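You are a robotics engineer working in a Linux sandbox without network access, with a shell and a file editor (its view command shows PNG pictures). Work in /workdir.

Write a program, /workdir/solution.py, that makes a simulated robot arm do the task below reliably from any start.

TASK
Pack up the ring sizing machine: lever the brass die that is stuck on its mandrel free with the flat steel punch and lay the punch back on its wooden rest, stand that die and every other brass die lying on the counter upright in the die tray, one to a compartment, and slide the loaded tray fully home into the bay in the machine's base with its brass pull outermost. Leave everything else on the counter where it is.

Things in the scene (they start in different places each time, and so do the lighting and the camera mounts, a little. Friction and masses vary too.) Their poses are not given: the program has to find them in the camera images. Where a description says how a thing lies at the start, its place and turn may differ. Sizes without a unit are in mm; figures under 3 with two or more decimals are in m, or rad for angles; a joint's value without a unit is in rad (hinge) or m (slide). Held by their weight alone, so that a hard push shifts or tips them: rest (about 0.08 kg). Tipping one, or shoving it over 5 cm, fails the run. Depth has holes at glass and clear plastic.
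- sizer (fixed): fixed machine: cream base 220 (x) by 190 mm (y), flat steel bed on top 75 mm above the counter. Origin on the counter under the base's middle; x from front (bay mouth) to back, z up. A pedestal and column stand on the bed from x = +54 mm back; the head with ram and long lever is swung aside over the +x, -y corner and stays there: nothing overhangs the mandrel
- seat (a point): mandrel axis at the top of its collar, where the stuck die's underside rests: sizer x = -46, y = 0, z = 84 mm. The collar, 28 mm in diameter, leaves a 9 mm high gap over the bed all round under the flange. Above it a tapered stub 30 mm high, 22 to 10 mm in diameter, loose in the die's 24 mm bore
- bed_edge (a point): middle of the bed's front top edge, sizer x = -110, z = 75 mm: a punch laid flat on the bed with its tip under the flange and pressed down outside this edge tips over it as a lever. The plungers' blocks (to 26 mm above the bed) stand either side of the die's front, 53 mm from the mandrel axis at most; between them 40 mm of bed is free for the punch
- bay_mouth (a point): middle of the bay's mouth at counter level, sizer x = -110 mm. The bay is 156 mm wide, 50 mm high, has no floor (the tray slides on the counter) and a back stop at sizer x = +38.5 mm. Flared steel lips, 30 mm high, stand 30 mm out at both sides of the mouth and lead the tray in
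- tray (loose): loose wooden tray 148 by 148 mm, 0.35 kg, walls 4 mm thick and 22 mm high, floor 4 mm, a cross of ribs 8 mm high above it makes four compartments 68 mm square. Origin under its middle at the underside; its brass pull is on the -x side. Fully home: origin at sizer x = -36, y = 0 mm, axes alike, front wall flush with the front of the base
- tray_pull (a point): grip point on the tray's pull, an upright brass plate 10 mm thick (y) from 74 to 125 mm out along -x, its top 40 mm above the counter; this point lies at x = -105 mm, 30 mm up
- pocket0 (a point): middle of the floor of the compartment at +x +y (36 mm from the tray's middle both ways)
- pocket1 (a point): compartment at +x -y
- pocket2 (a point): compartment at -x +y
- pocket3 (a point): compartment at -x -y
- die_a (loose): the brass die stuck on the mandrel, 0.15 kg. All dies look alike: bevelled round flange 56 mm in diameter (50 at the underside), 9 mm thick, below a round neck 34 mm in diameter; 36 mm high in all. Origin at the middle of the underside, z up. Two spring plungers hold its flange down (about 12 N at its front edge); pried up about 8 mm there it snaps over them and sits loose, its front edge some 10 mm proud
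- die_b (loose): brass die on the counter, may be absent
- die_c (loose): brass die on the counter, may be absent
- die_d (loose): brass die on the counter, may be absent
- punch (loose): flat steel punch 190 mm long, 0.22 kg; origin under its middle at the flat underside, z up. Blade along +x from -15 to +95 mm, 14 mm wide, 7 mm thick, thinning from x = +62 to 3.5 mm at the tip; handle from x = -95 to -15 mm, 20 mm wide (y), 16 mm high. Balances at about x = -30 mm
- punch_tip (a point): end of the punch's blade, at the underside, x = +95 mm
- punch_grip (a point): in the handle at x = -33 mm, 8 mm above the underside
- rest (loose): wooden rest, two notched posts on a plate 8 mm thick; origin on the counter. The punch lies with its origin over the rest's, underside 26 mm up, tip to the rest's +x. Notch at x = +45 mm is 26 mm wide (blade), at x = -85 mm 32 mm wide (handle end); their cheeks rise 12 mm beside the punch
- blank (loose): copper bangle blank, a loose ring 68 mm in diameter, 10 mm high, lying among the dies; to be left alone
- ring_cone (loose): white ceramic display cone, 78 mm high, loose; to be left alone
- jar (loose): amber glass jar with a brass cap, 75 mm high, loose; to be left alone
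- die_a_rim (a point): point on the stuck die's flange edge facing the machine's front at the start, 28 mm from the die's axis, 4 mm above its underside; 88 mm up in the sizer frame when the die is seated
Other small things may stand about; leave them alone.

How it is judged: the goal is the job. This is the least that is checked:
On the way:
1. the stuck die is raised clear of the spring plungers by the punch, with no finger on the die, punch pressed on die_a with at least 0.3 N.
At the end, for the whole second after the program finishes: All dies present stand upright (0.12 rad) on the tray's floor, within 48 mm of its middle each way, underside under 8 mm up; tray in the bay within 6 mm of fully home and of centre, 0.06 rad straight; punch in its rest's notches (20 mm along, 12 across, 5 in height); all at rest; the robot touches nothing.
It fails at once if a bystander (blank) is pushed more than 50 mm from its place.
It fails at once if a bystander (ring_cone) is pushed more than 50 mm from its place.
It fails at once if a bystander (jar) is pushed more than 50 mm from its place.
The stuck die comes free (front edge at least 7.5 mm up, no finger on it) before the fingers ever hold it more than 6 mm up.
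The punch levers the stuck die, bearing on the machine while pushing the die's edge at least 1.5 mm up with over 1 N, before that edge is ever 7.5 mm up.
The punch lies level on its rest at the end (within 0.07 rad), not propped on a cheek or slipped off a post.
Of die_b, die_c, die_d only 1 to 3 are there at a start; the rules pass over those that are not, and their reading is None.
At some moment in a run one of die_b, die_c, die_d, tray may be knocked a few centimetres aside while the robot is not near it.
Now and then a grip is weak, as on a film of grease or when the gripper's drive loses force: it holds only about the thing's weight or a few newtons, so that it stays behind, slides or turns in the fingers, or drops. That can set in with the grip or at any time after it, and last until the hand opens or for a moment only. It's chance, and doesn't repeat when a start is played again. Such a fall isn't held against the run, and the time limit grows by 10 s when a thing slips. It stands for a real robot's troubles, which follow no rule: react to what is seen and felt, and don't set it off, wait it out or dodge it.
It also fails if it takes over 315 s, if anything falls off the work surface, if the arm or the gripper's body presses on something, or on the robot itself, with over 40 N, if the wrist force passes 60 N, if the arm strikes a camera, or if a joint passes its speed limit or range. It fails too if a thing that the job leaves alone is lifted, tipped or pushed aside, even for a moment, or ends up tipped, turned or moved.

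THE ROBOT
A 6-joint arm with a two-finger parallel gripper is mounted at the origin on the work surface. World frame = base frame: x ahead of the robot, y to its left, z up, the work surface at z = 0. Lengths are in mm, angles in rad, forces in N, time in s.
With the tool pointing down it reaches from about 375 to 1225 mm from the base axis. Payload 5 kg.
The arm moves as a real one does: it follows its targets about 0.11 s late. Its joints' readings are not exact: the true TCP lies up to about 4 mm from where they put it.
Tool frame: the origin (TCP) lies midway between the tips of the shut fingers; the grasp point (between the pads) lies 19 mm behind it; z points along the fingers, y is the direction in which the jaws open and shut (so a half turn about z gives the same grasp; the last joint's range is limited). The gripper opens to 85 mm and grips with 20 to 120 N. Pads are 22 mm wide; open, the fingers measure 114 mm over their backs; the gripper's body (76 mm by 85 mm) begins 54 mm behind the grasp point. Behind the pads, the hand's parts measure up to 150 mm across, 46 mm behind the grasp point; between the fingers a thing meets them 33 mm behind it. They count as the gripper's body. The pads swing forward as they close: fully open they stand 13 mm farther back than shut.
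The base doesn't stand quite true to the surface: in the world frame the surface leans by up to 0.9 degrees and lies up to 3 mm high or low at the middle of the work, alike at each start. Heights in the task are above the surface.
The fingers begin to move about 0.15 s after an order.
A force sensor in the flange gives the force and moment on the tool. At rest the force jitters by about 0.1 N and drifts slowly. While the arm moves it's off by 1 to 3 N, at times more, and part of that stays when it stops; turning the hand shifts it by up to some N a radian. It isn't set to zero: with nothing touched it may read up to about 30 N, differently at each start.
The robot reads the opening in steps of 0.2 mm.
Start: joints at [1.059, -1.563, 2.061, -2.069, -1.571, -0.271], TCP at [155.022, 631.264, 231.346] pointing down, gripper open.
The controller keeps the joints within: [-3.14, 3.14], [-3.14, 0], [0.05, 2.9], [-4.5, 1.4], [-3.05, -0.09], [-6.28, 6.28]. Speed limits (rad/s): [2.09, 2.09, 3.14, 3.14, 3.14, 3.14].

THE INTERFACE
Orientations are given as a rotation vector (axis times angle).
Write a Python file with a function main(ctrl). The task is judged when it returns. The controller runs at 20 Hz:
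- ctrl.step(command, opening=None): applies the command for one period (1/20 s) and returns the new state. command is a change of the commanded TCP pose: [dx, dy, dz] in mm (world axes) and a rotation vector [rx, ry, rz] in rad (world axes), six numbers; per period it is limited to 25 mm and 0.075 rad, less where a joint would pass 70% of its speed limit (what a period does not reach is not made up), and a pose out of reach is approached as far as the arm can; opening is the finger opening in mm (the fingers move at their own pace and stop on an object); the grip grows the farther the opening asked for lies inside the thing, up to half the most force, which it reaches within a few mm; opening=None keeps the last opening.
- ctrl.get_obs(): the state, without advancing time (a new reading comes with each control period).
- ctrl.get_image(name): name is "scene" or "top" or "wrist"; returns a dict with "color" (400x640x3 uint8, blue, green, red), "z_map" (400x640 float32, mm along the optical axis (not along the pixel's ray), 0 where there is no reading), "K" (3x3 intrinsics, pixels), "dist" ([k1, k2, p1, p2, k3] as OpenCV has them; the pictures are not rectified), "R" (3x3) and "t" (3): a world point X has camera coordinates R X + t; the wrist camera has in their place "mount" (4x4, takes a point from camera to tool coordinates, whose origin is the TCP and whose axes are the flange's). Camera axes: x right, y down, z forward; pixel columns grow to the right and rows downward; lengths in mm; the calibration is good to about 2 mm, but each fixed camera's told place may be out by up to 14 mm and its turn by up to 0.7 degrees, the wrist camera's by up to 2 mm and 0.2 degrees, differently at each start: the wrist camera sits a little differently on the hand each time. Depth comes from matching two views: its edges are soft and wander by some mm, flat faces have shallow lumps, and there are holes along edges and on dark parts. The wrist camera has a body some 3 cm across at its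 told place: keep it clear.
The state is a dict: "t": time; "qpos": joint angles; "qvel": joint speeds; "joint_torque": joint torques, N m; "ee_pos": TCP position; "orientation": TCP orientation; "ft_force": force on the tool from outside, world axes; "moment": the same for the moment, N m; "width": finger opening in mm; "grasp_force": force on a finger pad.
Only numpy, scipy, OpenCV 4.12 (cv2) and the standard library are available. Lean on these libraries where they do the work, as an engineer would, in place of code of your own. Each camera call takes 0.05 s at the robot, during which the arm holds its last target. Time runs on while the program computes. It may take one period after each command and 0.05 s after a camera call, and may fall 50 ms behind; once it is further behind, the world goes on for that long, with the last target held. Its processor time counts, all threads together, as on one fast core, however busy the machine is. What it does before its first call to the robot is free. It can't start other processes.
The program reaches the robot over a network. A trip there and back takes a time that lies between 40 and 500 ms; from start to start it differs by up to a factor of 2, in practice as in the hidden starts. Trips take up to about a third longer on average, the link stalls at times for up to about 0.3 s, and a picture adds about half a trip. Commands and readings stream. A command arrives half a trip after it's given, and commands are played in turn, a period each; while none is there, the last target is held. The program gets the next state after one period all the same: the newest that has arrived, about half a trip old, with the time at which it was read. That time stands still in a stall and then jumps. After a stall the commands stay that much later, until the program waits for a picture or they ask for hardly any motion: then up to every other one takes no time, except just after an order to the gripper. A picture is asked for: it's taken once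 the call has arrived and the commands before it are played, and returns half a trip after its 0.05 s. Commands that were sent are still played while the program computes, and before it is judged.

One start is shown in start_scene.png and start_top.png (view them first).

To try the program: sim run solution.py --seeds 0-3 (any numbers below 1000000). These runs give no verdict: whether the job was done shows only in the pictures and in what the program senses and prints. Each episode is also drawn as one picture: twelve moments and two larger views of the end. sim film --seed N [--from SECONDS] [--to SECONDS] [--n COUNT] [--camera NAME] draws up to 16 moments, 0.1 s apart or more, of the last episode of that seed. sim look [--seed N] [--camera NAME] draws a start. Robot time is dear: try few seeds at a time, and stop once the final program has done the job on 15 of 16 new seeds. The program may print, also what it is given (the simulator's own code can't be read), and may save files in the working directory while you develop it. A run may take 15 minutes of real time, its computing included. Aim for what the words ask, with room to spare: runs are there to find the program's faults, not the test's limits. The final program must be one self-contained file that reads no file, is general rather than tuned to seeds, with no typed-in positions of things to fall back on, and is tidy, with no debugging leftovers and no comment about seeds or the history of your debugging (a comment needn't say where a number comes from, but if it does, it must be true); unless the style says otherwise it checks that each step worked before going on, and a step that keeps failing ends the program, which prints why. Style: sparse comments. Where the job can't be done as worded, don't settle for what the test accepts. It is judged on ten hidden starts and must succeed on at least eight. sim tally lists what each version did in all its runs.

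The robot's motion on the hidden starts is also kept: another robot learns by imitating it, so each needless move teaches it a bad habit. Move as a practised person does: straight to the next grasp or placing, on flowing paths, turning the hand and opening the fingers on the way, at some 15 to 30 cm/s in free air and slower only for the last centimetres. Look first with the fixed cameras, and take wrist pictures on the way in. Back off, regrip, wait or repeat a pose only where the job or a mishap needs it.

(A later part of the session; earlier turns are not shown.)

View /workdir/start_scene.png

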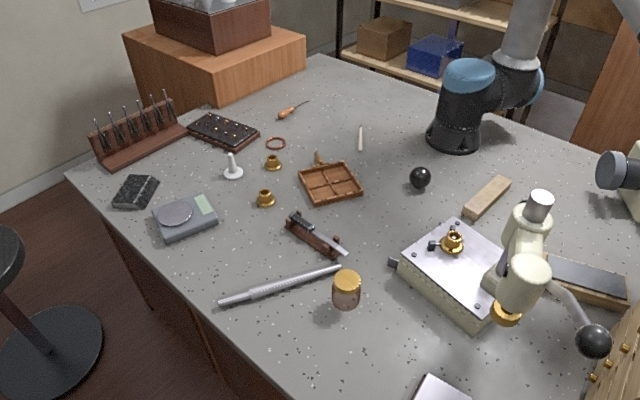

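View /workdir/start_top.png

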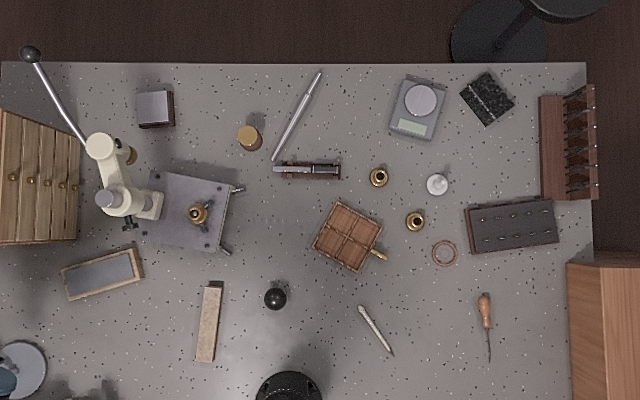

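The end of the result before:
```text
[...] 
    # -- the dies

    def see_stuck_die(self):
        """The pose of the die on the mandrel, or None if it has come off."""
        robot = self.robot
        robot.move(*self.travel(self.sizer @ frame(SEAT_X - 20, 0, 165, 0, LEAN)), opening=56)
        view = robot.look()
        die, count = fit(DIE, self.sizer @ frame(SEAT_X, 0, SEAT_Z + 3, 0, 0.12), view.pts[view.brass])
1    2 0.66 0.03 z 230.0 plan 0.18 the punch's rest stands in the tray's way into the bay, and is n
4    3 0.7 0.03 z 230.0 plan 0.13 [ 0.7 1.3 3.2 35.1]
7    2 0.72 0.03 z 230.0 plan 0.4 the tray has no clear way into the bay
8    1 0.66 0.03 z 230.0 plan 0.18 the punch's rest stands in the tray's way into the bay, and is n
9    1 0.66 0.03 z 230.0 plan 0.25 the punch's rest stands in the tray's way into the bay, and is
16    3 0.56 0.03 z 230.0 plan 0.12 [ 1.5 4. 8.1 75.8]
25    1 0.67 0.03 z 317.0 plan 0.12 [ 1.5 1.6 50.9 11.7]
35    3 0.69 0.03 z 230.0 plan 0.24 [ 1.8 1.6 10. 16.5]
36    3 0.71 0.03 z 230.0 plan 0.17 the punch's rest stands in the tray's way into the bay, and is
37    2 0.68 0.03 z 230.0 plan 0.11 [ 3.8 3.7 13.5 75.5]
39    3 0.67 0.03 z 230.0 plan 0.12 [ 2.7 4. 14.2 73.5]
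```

```bash
cd /workdir && ls && cat -n solution.py | sed -n 1,560p
```

```bash
cd /workdir && cat -n solution.py | sed -n 560,1200p
```

```text
a.png
b.png
cap.py
cap2.py
data
dev.py
harness.py
lg.py
m0.png
m1.png
mkdev.sh
o.txt
o2.txt
per.py
pics
rp.py
solution.py
start_scene.png
start_top.png
t1.py
t2.py
t3.py
t4.py
t5.py
t6.py
t7.py
u.py
v.py
     1	"""Pack up the ring sizing machine: lever the stuck die free, load the tray, slide it home.
     2	
     3	Poses are 4x4 matrices in the counter's frame (mm, z = height above the counter).
     4	The hand's frame sits at the TCP: z up the fingers, x toward the wrist camera, y along the jaws.
     5	"""
     6	import itertools
     7	
     8	import cv2
     9	import numpy as np
    10	from numpy.linalg import inv, norm
    11	from scipy import interpolate, ndimage, optimize, spatial
    12	from scipy.spatial.transform import Rotation
    13	
    14	DT = 0.05
    15	FAST, NEAR, SLOW = 260.0, 70.0, 25.0   # mm/s
    16	SLIDE_SPEEDS = (-250, -200, -60, -42), (160, 100, 100, SLOW)   # tray's x in the sizer's frame, mm/s
    17	ACCEL = 700.0                          # mm/s^2
    18	TURN_ARM = 220.0                       # mm of path that a radian counts for
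    19	FORCE_LIMIT = 28.0
    20	FIRM = 35.0                            # N on a pad
    21	TRIES = 4
    22	
    23	CELL = 4.0
    24	GRID_LO = np.array([100.0, -650.0])
    25	GRID = (250, 340)
    26	
    27	BED, EDGE_X, SEAT_X, SEAT_Z, HOME_X = 75.0, -110.0, -46.0, 84.0, -36.0
    28	REST_Z = 26.0
    29	TIP_X, TIP_IN = 95.0, -62.5
    30	LEAN = -0.13                           # over the mandrel, to keep the wrist camera off the column
    31	PRY_ANGLE = np.radians(20)
    32	HANDLE, NECK, FLANGE, PULL = 20.0, 34.0, 54.0, 10.0
    33	PULL_GRIP = (-110.0, 0.0, 18.0)
    34	NECK_GRIP = 19.0
    35	RIMS = [(r * np.cos(a), r * np.sin(a), z) for r, z in ((25, 0), (28, 6), (17, 36)) for a in np.arange(32) * np.pi / 16]
    36	POCKETS = [(36, 36), (36, -36), (-36, 36), (-36, -36)]
    37	
    38	
    39	class Mishap(Exception):
    40	    """A step went wrong and may be tried again."""
    41	
    42	
    43	class GiveUp(Exception):
    44	    """The job cannot be finished."""
    45	
    46	
    47	# ---------------------------------------------------------------- geometry
    48	
    49	def frame(x=0.0, y=0.0, z=0.0, yaw=0.0, pitch=0.0, roll=0.0):
    50	    T = np.eye(4)
    51	    T[:3, :3] = Rotation.from_euler("ZYX", [yaw, pitch, roll]).as_matrix()
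    52	    T[:3, 3] = x, y, z
    53	    return T
    54	
    55	
    56	def coords(T):
    57	    return np.r_[T[:3, 3], Rotation.from_matrix(T[:3, :3]).as_euler("ZYX")]
    58	
    59	
    60	def apply(T, pts):
    61	    return np.asarray(pts) @ T[:3, :3].T + T[:3, 3]
    62	
    63	
    64	def local(T, pts):
    65	    return (np.asarray(pts) - T[:3, 3]) @ T[:3, :3]
    66	
    67	
    68	def yaw_of(T):
    69	    return np.arctan2(T[1, 0], T[0, 0])
    70	
    71	
    72	def tilt_of(T):
    73	    return np.arccos(np.clip(T[2, 2], -1, 1))
    74	
    75	
    76	def wrap(angle):
    77	    return (angle + np.pi) % (2 * np.pi) - np.pi
    78	
    79	
    80	def at_height(T, z):
    81	    T = T.copy()
    82	    T[2, 3] = z
    83	    return T
    84	
    85	
    86	def raised(T, dz):
    87	    return at_height(T, T[2, 3] + dz)
    88	
    89	
    90	def spun_to(T, yaw):
    91	    """The same round body, with its frame spun about its axis to head along yaw."""
    92	    heading = T[:3, :3].T @ [np.cos(yaw), np.sin(yaw), 0]
    93	    return T @ frame(yaw=np.arctan2(heading[1], heading[0]))
    94	
    95	
    96	def signed_distance(*gaps):
    97	    """Distance to a solid, from the signed gaps to it along each axis."""
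    98	    return np.sqrt(sum(np.maximum(g, 0) ** 2 for g in gaps)) + np.minimum(np.maximum.reduce(gaps), 0)
    99	
   100	
   101	def gap(v, lo, hi):
   102	    return np.maximum(lo - v, v - hi)
   103	
   104	
   105	def box(x0, x1, y0, y1, z0, z1):
   106	    return lambda x, y: (gap(x, x0, x1), gap(y, y0, y1)), z0, z1
   107	
   108	
   109	def tube(cx, cy, inner, outer, z0, z1):
   110	    return lambda x, y: (gap(np.hypot(x - cx, y - cy), inner or -outer, outer),), z0, z1
   111	
   112	
   113	class Model:
   114	    """A body made of boxes and tubes, with its height map at 1 mm.
   115	
   116	    Points more than headroom above its top are taken to hide it, not to contradict it.
   117	    """
   118	
   119	    def __init__(self, span, solids, headroom=15.0):
   120	        self.span, self.solids, self.headroom = span, solids, headroom
   121	        self.top = max(z1 for _, _, z1 in solids)
   122	        x, y = np.mgrid[-span:span + 1, -span:span + 1].astype(float)
   123	        height = np.zeros(x.shape)
   124	        for outline, _, z1 in sorted(solids, key=lambda s: s[2]):
   125	            height += np.clip(0.5 - signed_distance(*outline(x, y)), 0, 1) * (z1 - height)
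   126	        self.sharp = ndimage.gaussian_filter(height, 1.5)
   127	        self.soft = ndimage.gaussian_filter(height, 3.0)
   128	        self.to_step = ndimage.distance_transform_edt(ndimage.morphological_gradient(height, 3) < 3)
   129	        self.to_body = ndimage.distance_transform_edt(height < 1)
   130	
   131	    def sample(self, image, q):
   132	        return ndimage.map_coordinates(image, q[:, :2].T + self.span, order=1, mode="nearest")
   133	
   134	    def distance(self, pose, pts):
   135	        x, y, z = local(pose, pts).T
   136	        return np.minimum.reduce([signed_distance(*outline(x, y), gap(z, z0, z1))
   137	                                  for outline, z0, z1 in self.solids])
   138	
   139	    def explains(self, pose, pts, tolerance):
   140	        """Mask of the points on the part of the surface that can be seen from above."""
   141	        return (abs(self.distance(pose, pts)) < tolerance) & (self.distance(pose, pts + [0, 0, 2]) > -0.6)
   142	
   143	    def covers(self, pose, pts, margin):
   144	        return self.sample(self.to_body, local(pose, pts)) < margin
   145	
   146	
   147	def punch_solids(z):
   148	    return [box(-95, -15, -10, 10, z, z + 16), box(-15, 65, -7, 7, z, z + 7), box(65, 75, -7, 7, z, z + 6.1),
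   149	            box(75, 85, -7, 7, z, z + 5.1), box(85, 95, -7, 7, z, z + 4)]
   150	
   151	
   152	REST_SOLIDS = [box(-100, 69, -23, 23, 0, 8), box(38, 52, -23, 23, 0, 26), box(-92, -78, -23, 23, 0, 26),
   153	               box(38, 52, 13, 23, 0, 38), box(38, 52, -23, -13, 0, 38),
   154	               box(-92, -78, 16, 23, 0, 38), box(-92, -78, -23, -16, 0, 38)]
   155	PUNCH = Model(112, punch_solids(0))
   156	REST = Model(124, REST_SOLIDS)
   157	LOADED_REST = Model(124, REST_SOLIDS + punch_solids(REST_Z))
   158	DIE = Model(44, [tube(0, 0, 12, 27.5, 0, 9), tube(0, 0, 12, 17, 0, 36)])
   159	TRAY = Model(144, [box(-74, 74, -74, 74, 0, 4), box(-74, 74, -2, 2, 0, 12), box(-2, 2, -74, 74, 0, 12),
   160	                   box(-74, -70, -74, 74, 0, 22), box(70, 74, -74, 74, 0, 22), box(-74, 74, -74, -70, 0, 22),
   161	                   box(-74, 74, 70, 74, 0, 22), box(-125, -74, -5, 5, 0, 40)])
   162	SIZER = Model(164, [box(-110, 110, -95, 95, 0, BED), box(54, 110, -36, 36, 0, 120),
   163	                    tube(SEAT_X, 0, 0, 28, SEAT_Z, 93), tube(SEAT_X, 0, 0, 17, SEAT_Z, 118),
   164	                    tube(-73, 36, 0, 9, BED, 101), tube(-73, -36, 0, 9, BED, 101)], headroom=220)
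   165	
   166	
   167	# ---------------------------------------------------------------- perception
   168	
   169	CELLS = np.c_[np.indices(GRID).reshape(2, -1).T * CELL + GRID_LO, np.zeros(GRID[0] * GRID[1])]
   170	
   171	
   172	def cell_of(pts):
   173	    ij = np.clip(np.round((pts[:, :2] - GRID_LO) / CELL).astype(int), 0, np.array(GRID) - 1)
   174	    return np.ravel_multi_index(ij.T, GRID)
   175	
   176	
   177	def cell_means(pts, values):
   178	    cells = cell_of(pts)
   179	    count = np.bincount(cells, minlength=len(CELLS))
   180	    mean = np.bincount(cells, values, len(CELLS)) / np.maximum(count, 1)
   181	    return mean.reshape(GRID).astype(np.float32), count.reshape(GRID) > 0
   182	
   183	
   184	def counter_frame(pts):
   185	    """The counter's frame in the world, from a plane fitted to the low points."""
   186	    pts = pts[(abs(pts[:, 2]) < 40) & (norm(pts[:, :2], axis=1) < 1100)][::7]
   187	    A = np.c_[pts[:, :2], np.ones(len(pts))]
   188	    error = pts[:, 2] - np.percentile(pts[:, 2], 35)
   189	    for band in (15, 8, 5, 3, 2):
   190	        keep = abs(error) < band
   191	        plane = np.linalg.lstsq(A[keep], pts[keep, 2], rcond=None)[0]
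   192	        error = pts[:, 2] - A @ plane
   193	    return frame(z=plane[2], pitch=-np.arctan(plane[0]), roll=np.arctan(plane[1]))
   194	
   195	
   196	def camera_points(image, stride):
   197	    """Points in the camera's frame, and their pixels."""
   198	    depth = image["z_map"]
   199	    v, u = (stride * k for k in np.nonzero(depth[::stride, ::stride]))
   200	    rays = cv2.undistortPoints(np.c_[u, v].astype(np.float32)[:, None], image["K"], image["dist"])[:, 0]
   201	    return np.c_[rays, np.ones(len(u))] * depth[v, u, None], (v, u)
   202	
   203	
   204	class View:
   205	    """A picture as coloured points in the counter's frame; steady points lie away from depth edges."""
   206	
   207	    def __init__(self, image, camera, stride):
   208	        depth = image["z_map"]
   209	        steady = cv2.morphologyEx(depth, cv2.MORPH_GRADIENT, np.ones((3, 3))) < 0.025 * depth
   210	        pts, pixels = camera_points(image, stride)
   211	        world = apply(camera, pts)
   212	        hue, saturation, _ = cv2.cvtColor(image["color"], cv2.COLOR_BGR2HSV)[pixels].T
   213	        self.counter = counter_frame(world)
   214	        self.pts = local(self.counter, world)
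   215	        self.steady = steady[pixels]
   216	        self.saturation = saturation
   217	        self.warm = (hue <= 35) & (saturation > 40)
   218	        self.brass = self.warm & (hue >= 13)
   219	        # Depth is smeared behind the outlines of the hand and of what it holds.
   220	        nearest = cv2.erode(np.where(depth > 0, depth, np.float32(1e4)), np.ones((7, 7)))[pixels]
   221	        smeared = (nearest < 190) & (depth[pixels] > nearest + 12) & ~self.steady
   222	        self.keep((self.pts[:, 2] > -15) & ~smeared)
   223	
   224	    def keep(self, mask):
   225	        self.pts, self.steady, self.saturation = self.pts[mask], self.steady[mask], self.saturation[mask]
   226	        self.warm, self.brass = self.warm[mask], self.brass[mask]
   227	
   228	    def scores(self, model, yaws, near=None, reach=60, hidden=0.0):
   229	        """For each heading and cell, the share of the model's height map that the picture bears out.
   230	
   231	        hidden is how far the parts out of view are excused, from 0 to 1.
   232	        """
   233	        pts = self.pts[self.pts[:, 2] < model.top + model.headroom]
   234	        height, seen = cell_means(pts, np.minimum(pts[:, 2], model.top + 15))
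   235	        layers = np.array([cv2.GaussianBlur(a, (0, 0), 0.5) for a in (height, seen.astype(np.float32))])
   236	        n = int(model.span / CELL)
   237	        lo, hi = np.zeros(2, int), np.array(GRID)
   238	        if near is not None:
   239	            middle = np.array(np.unravel_index(cell_of(near[None, :3, 3])[0], GRID))
   240	            lo, hi = np.maximum(middle - int(reach / CELL), lo), np.minimum(middle + int(reach / CELL) + 1, hi)
   241	        height, seen = np.pad(layers, [(0, 0), (n, n), (n, n)])[:, lo[0]:hi[0] + 2 * n, lo[1]:hi[1] + 2 * n]
   242	        patch = np.c_[np.mgrid[-n:n + 1, -n:n + 1].reshape(2, -1).T * CELL, np.zeros((2 * n + 1) ** 2)]
   243	        maps = []
   244	        for yaw in yaws:
   245	            q = local(frame(yaw=yaw), patch)
   246	            mask = (model.sample(model.to_step, q) < 9).reshape(2 * n + 1, -1).astype(np.float32)
   247	            shape = model.sample(model.soft, q).reshape(mask.shape).astype(np.float32) * mask
   248	            match = 2 * cv2.matchTemplate(height, shape, cv2.TM_CCORR)
   249	            match -= cv2.matchTemplate(height ** 2, mask, cv2.TM_CCORR)
   250	            total = (shape ** 2).sum()
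   251	            if hidden:
   252	                total = (1 - hidden) * total + hidden * cv2.matchTemplate(seen, shape ** 2, cv2.TM_CCORR)
   253	            maps.append(match / total)
   254	        return np.array(maps), GRID_LO + lo * CELL
   255	
   256	    def locate(self, model, near=None, reach=60, turn=0.6, least=0.4, hidden=0.9):
   257	        """Pose of a body that stands flat on the counter, anywhere or near a guess."""
   258	        yaws = np.arange(-np.pi, np.pi, 0.11) if near is None else yaw_of(near) + np.arange(-turn, turn + 0.01, 0.1)
   259	        maps, corner = self.scores(model, yaws, near, reach, hidden)
   260	        k, *ij = np.unravel_index(maps.argmax(), maps.shape)
   261	        if maps.max() < least:
   262	            return None
   263	        return self.align(model, frame(*(corner + CELL * np.array(ij)), 0, yaws[k]))
   264	
   265	    def align(self, model, pose):
   266	        """Refine place and heading on the steps of the model's height map."""
   267	        pts = self.pts[(self.pts[:, 2] < model.top + 6) & (abs(self.pts[:, :2] - pose[:2, 3]).max(1) < model.span)]
   268	        pts = thin(pts[model.sample(model.to_step, local(pose, pts)) < 8], 4000)
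   269	
   270	        def moved(d):
   271	            return pose @ frame(d[0], d[1], 0, d[2] / 100)
   272	
   273	        d = np.zeros(3)
   274	        for image in (model.soft, model.sharp):
   275	            d = optimize.least_squares(lambda d: model.sample(image, local(moved(d), pts)) - pts[:, 2], d,
   276	                                       loss="soft_l1", f_scale=2, ftol=1e-4, max_nfev=12).x
   277	        return moved(d)
   278	
   279	    def dies(self):
   280	        """Places of the upright dies on the counter."""
   281	        maps, corner = self.scores(DIE, [0.0])
   282	        peaks = (maps[0] > 0.66) & (maps[0] == ndimage.maximum_filter(maps[0], 11))
   283	        found = []
   284	        for xy in corner + CELL * np.argwhere(peaks):
   285	            if self.brass[norm(self.pts[:, :2] - xy, axis=1) < 26].mean() > 0.3:
   286	                found.append(frame(*xy))
   287	        return found
   288	
   289	
   290	def thin(pts, count):
   291	    return pts[np.linspace(0, len(pts) - 1, min(count, len(pts))).astype(int)]
   292	
   293	
   294	def fit(model, pose, pts, free=(1, 1, 1, 1, 1, 1), bands=(10, 4)):
   295	    """Full pose of a body from points on it, and how many of the points lie on its surface."""
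   296	    pts = pts[norm(pts - pose[:3, 3], axis=1) < model.span + bands[0]]
   297	
   298	    def moved(d):
   299	        return pose @ frame(*(d * free / np.repeat([1, model.span], 3)))
   300	
   301	    d = np.zeros(6)
   302	    for band in bands:
   303	        close = thin(pts[abs(model.distance(moved(d), pts)) < band], 900)
   304	        if len(close) < 30:
   305	            return pose, 0
   306	        d = optimize.least_squares(lambda d: np.r_[model.distance(moved(d), close), 0.05 * d], d,
   307	                                   loss="cauchy", f_scale=band / 5, ftol=1e-3, max_nfev=15).x
   308	    return moved(d), int(model.explains(moved(d), pts, 1.5).sum())
   309	
   310	
   311	def hand_room(hand, opening, pts):
   312	    """Least distance of the points from the fingers, the gripper's body and the camera."""
   313	    x, y, z = local(hand, pts).T
   314	    fingers = signed_distance(abs(x) - 12 - 0.12 * z, abs(y) - opening / 2 - 8 - 0.45 * z, -z)
   315	    body = signed_distance(gap(x, -40, 85), abs(y) - 45, 70 + np.maximum(x - 40, 0) - z)
   316	    return np.minimum(fingers, body).min(initial=50)
   317	
   318	
   319	def clusters(pts, least):
   320	    """Groups of points that hang together seen from above, largest first."""
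   321	    filled = np.zeros(len(CELLS), bool)
   322	    filled[cell_of(pts)] = True
   323	    labels = ndimage.label(filled.reshape(GRID), np.ones((3, 3)))[0].ravel()[cell_of(pts)]
   324	    groups = [pts[labels == k] for k in np.nonzero(np.bincount(labels) >= least)[0]]
   325	    return sorted(groups, key=len, reverse=True)
   326	
   327	
   328	# ---------------------------------------------------------------- the tray's way into the bay
   329	
   330	def polyline(corners, step=4.0):
   331	    corners = np.array(corners, float)
   332	    return np.vstack([np.linspace(a, b, int(norm(b - a) / step) + 2) for a, b in zip(corners, corners[1:])])
   333	
   334	
   335	BAY_SIDE = polyline([(40, 78), (-110, 78), (-140, 90), (-139, 95), (-110, 95)])
   336	REST_OUTLINE = polyline([(-100, -23, 0), (69, -23, 0), (69, -8, 0), (96, -8, 0), (96, 8, 0), (69, 8, 0),
   337	                         (69, 23, 0), (-100, 23, 0), (-100, -23, 0)])
   338	TRAY_FOOTPRINT = [(-74, 74, 74), (-125, -74, 5)]
   339	FINGER_FOOTPRINT = [(-122, -98, 21)]
   340	HAND_FOOTPRINT = [(-150, -70, 65)]
   341	
   342	
   343	def clearance(path, pts, footprint):
   344	    """Least distance of the points from the footprint, at each (x, y, yaw) of the path."""
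   345	    dx, dy = pts[:, 0] - path[:, :1], pts[:, 1] - path[:, 1:2]
   346	    c, s = np.cos(path[:, 2:]), np.sin(path[:, 2:])
   347	    x, y = c * dx + s * dy, abs(c * dy - s * dx)
   348	    return np.min([signed_distance(gap(x, x0, x1), y - half).min(1) for x0, x1, half in footprint], axis=0)
   349	
   350	
   351	def plan_slide(start, obstacles):
   352	    """A smooth (x, y, yaw) path to home in the sizer's frame, or None.
   353	
   354	    Each obstacle is (points, footprint, clearance wanted, clearance needed).
   355	    """
   356	    count, scale = 14, np.array([1, 1, 120.0])
   357	    knots = np.r_[[0] * 3, np.linspace(0, 1, count - 2), [1] * 3]
   358	    basis = interpolate.BSpline.design_matrix(np.linspace(0, 1, 56), knots, 3).toarray()
   359	    fine = interpolate.BSpline.design_matrix(np.linspace(0, 1, 160), knots, 3).toarray()
   360	    stiff = np.vstack([0.12 * np.diff(np.eye(count), 1, axis=0), 0.3 * np.diff(np.eye(count), 2, axis=0)])
   361	    home = np.array([HOME_X, 0, 0])
   362	    lead_in = home - [min(25, (HOME_X - start[0]) / 8), 0, 0]
   363	
   364	    def controls(v):
   365	        return np.vstack([start * scale, v.reshape(-1, 3), lead_in, home])
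   366	
   367	    def crowding(path):
   368	        terms = []
   369	        for pts, footprint, wanted, needed in obstacles:
   370	            room = clearance(path / scale, pts, footprint)
   371	            terms.append(0.15 * np.maximum(wanted - room, 0) + (3 * np.maximum(needed + 2 - room, 0) + 20 * np.maximum(needed + 0.6 - room, 0)))
   372	        return np.array(terms)
   373	
   374	    def residuals(v):
   375	        return np.r_[(stiff @ controls(v)).ravel(), crowding(basis @ controls(v)).ravel()]
   376	
   377	    def jacobian(v):
   378	        path = basis @ controls(v)
   379	        base = crowding(path)
   380	        slope = np.stack([crowding(path + 0.05 * e) - base for e in np.eye(3)], axis=-1) / 0.05
   381	        return np.vstack([np.kron(stiff[:, 1:-2], np.eye(3)),
   382	                          np.einsum("osk,sc->osck", slope, basis[:, 1:-2]).reshape(-1, len(v))])
   383	
   384	    side = np.sign(start[1])
   385	    for swing in (0.0, 0.25, 0.5):
   386	        gate = [max(start[0], -220), 110 * swing * side, -swing * side]
   387	        corners = [start, gate, [-150, 0, 0], home] if start[0] < -170 else [start, home]
   388	        guess = thin(polyline(np.array(corners) * scale, 1.0), count)[1:-2]
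   389	        v = optimize.least_squares(residuals, guess.ravel(), jacobian, ftol=2e-3, max_nfev=40).x
   390	        path = fine @ controls(v) / scale
   391	        rooms = [(clearance(path, pts, footprint), needed) for pts, footprint, _, needed in obstacles]
   392	        if all(room.min() >= min(needed, room[0] - 0.5) for room, needed in rooms):
   393	            return path
   394	    return None
   395	
   396	
   397	# ---------------------------------------------------------------- motion
   398	
   399	def timed_path(poses, speeds, blend):
   400	    """Pose coordinates, one row a period, along the poses with their corners rounded."""
   401	    weight = np.array([1, 1, 1, TURN_ARM, TURN_ARM, TURN_ARM])
   402	    corners = np.array([coords(T) for T in poses])
   403	    corners[:, 3] = np.unwrap(corners[:, 3])
   404	    corners *= weight
   405	    distinct = norm(np.diff(corners, axis=0), axis=1) > 0.01
   406	    if not distinct.any():
   407	        return corners[-1:] / weight
   408	    corners, speeds = corners[np.r_[True, distinct]], np.asarray(speeds, float)[distinct]
   409	    legs = np.diff(corners, axis=0)
   410	    lengths = norm(legs, axis=1)
   411	    legs /= lengths[:, None]
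   412	    cuts = np.r_[0, np.minimum(blend, 0.49 * np.minimum(lengths[:-1], lengths[1:])), 0]
   413	    pieces, limits = [], []
   414	    for k, leg in enumerate(legs):
   415	        a, b, corner = corners[k] + cuts[k] * leg, corners[k + 1] - cuts[k + 1] * leg, corners[k + 1]
   416	        pieces.append(np.linspace(a, b, int(norm(b - a)) + 3, endpoint=False))
   417	        limits.append(np.full(len(pieces[-1]), speeds[k]))
   418	        if k + 1 < len(legs):
   419	            u = np.linspace(0, 1, int(2 * cuts[k + 1]) + 2, endpoint=False)[:, None]
   420	            pieces.append((1 - u) ** 2 * b + 2 * u * (1 - u) * corner + u ** 2 * (corner + cuts[k + 1] * legs[k + 1]))
   421	            bend = np.sqrt(1.5 * ACCEL * cuts[k + 1] / (norm(legs[k + 1] - leg) + 1e-6))
   422	            limits.append(np.minimum(speeds[k] + u[:, 0] * (speeds[k + 1] - speeds[k]), bend))
   423	    points = np.vstack(pieces + [corners[-1]])
   424	    arc = np.r_[0, np.cumsum(norm(np.diff(points, axis=0), axis=1))]
   425	    square = np.concatenate(limits + [[0]]) ** 2
   426	    square[0] = 0
   427	    gain = 2 * ACCEL * arc
   428	    square = np.minimum(np.minimum.accumulate(square - gain) + gain,
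   429	                        np.minimum.accumulate((square + gain)[::-1])[::-1] - gain)
   430	    speed = np.sqrt(np.maximum(square, 0))
   431	    times = np.r_[0, np.cumsum(2 * np.diff(arc) / (speed[1:] + speed[:-1]))]
   432	    ticks = np.clip(np.arange(0, times[-1] + 2 * DT, DT), 0, times[-1])
   433	    rows = interpolate.interp1d(times, points, axis=0)(ticks)
   434	    return ndimage.uniform_filter1d(rows, 3, axis=0, mode="nearest") / weight
   435	
   436	
   437	class Robot:
   438	    FLIP = frame(roll=np.pi)
   439	
   440	    def __init__(self, ctrl):
   441	        self.ctrl = ctrl
   442	        self.state = ctrl.get_obs()
   443	        self.counter = np.eye(4)
   444	        self.target = self.tool()
   445	        self.zero = self.state["ft_force"]
   446	        self.held = None       # width of the thing in the fingers
   447	        self.weak_for = 0      # periods for which its grip has been weak
   448	        self.mount = None
   449	        self.queued = []
   450	
   451	    def tool(self):
   452	        T = frame(*self.state["ee_pos"])
   453	        T[:3, :3] = Rotation.from_rotvec(self.state["orientation"]).as_matrix()
   454	        return T
   455	
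   456	    @property
   457	    def hand(self):
   458	        """The pose that the next move starts from."""
   459	        return self.queued[-1][0] if self.queued else self.commanded
   460	
   461	    @property
   462	    def commanded(self):
   463	        return inv(self.counter) @ self.target @ self.FLIP
   464	
   465	    @property
   466	    def measured(self):
   467	        return inv(self.counter) @ self.tool() @ self.FLIP
   468	
   469	    @property
   470	    def force(self):
   471	        return self.state["ft_force"] - self.zero
   472	
   473	    def step(self, hand=None, opening=None):
   474	        target = self.target if hand is None else self.counter @ hand @ self.FLIP
   475	        turn = Rotation.from_matrix(target[:3, :3] @ self.target[:3, :3].T).as_rotvec()
   476	        self.state = self.ctrl.step(np.r_[target[:3, 3] - self.target[:3, 3], turn], opening)
   477	        self.target = target
   478	
   479	    def wait(self, periods, opening=None):
   480	        for _ in range(periods):
   481	            self.step(opening=opening)
   482	
   483	    def queue(self, *legs):
   484	        """Legs that the next move begins with."""
   485	        self.queued += legs
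   486	
   487	    def move(self, *legs, opening=None, blend=45.0, limit=FORCE_LIMIT, firm=False):
   488	        """Flow through (pose, speed) legs, setting the opening once the fingers are clear of the start."""
   489	        legs, self.queued = self.queued + list(legs), []
   490	        start, pressed = self.commanded, norm(self.force)
   491	        rows = timed_path([start] + [T for T, _ in legs], [v for _, v in legs], blend)
   492	        for row in rows:
   493	            self.step(frame(*row), opening if norm(row[:3] - start[:3, 3]) > 15 else None)
   494	            if norm(self.force) > max(limit, pressed + 8):
   495	                self.give_way()
   496	                raise Mishap("the hand met resistance")
   497	            if self.held and self.state["width"] < self.held - 5:
   498	                self.held = None
   499	                raise Mishap("the grip was lost")
   500	            self.weak_for = self.weak_for + 1 if self.held and self.state["grasp_force"] < FIRM else 0
   501	            if firm and self.weak_for > 1:
   502	                raise Mishap("the grip went weak")
   503	
   504	    def give_way(self):
   505	        """Return to where the arm was when it felt the contact."""
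   506	        here, back = coords(self.commanded), coords(self.measured)
   507	        back[3] = here[3] + wrap(back[3] - here[3])
   508	        for row in np.linspace(here, back, 2 + int(norm(back[:3] - here[:3]) / 12))[1:]:
   509	            self.step(frame(*row))
   510	        self.wait(8)
   511	
   512	    def grip(self, width):
   513	        widths = []
   514	        for _ in range(50):
   515	            self.step(opening=max(width - 10, 0))
   516	            widths.append(self.state["width"])
   517	            closed = self.state["grasp_force"] > 15 or widths[-1] < width - 6
   518	            if closed and len(widths) > 2 and abs(widths[-1] - widths[-2]) < 0.3:
   519	                break
   520	        if abs(widths[-1] - width) > 5 or self.state["grasp_force"] < 15:
   521	            raise Mishap("the grip did not take")
   522	        self.held = width
   523	
   524	    def release(self, opening):
   525	        self.held = None
   526	        self.wait(7, opening)
   527	
   528	    def look(self):
   529	        """A wrist picture without the hand in it, taken once the arm has settled."""
   530	        self.wait(3)
   531	        image = self.ctrl.get_image("wrist")
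   532	        self.state = self.ctrl.get_obs()
   533	        self.zero = self.state["ft_force"]
   534	        if self.mount is None:
   535	            self.mount = self.true_mount(image)
   536	        view = View(image, self.tool() @ self.mount, 2)
   537	        self.counter = view.counter
   538	        x, y, z = local(self.measured, view.pts).T
   539	        fingers = (abs(x) < 16 + 0.3 * z) & (abs(y) > self.state["width"] / 2 - 2.5) & (abs(y) < 80) & (z > -4)
   540	        view.keep(~fingers & ~((z > 40) & (np.hypot(x, y) < 90)))
   541	        return view
   542	
   543	    def true_mount(self, image):
   544	        """The told camera mount, shifted so that the open pads are seen where they are."""
   545	        x, y, z = apply(self.FLIP @ image["mount"], camera_points(image, 1)[0]).T
   546	        pads = (gap(z, 22, 45) < 0) & (abs(x) < 17) & (gap(abs(y), 36, 53) < 0)
   547	        faces = [y[pads & (x < 6) & (side * y > 0)] for side in (1, -1)]
   548	        if min(map(len, faces)) < 10:
   549	            return image["mount"]
   550	        middle = np.mean([np.median(face) for face in faces])
   551	        front = np.median(x[pads & (x > 6) & (abs(y - middle) > 44.5)])
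   552	        return frame(11 - front, middle) @ image["mount"]
   553	
   554	    def overview(self):
   555	        image = self.ctrl.get_image("top")
   556	        world_to_camera = frame(*image["t"])
   557	        world_to_camera[:3, :3] = image["R"]
   558	        return View(image, inv(world_to_camera), 1)
   559	
   560
```

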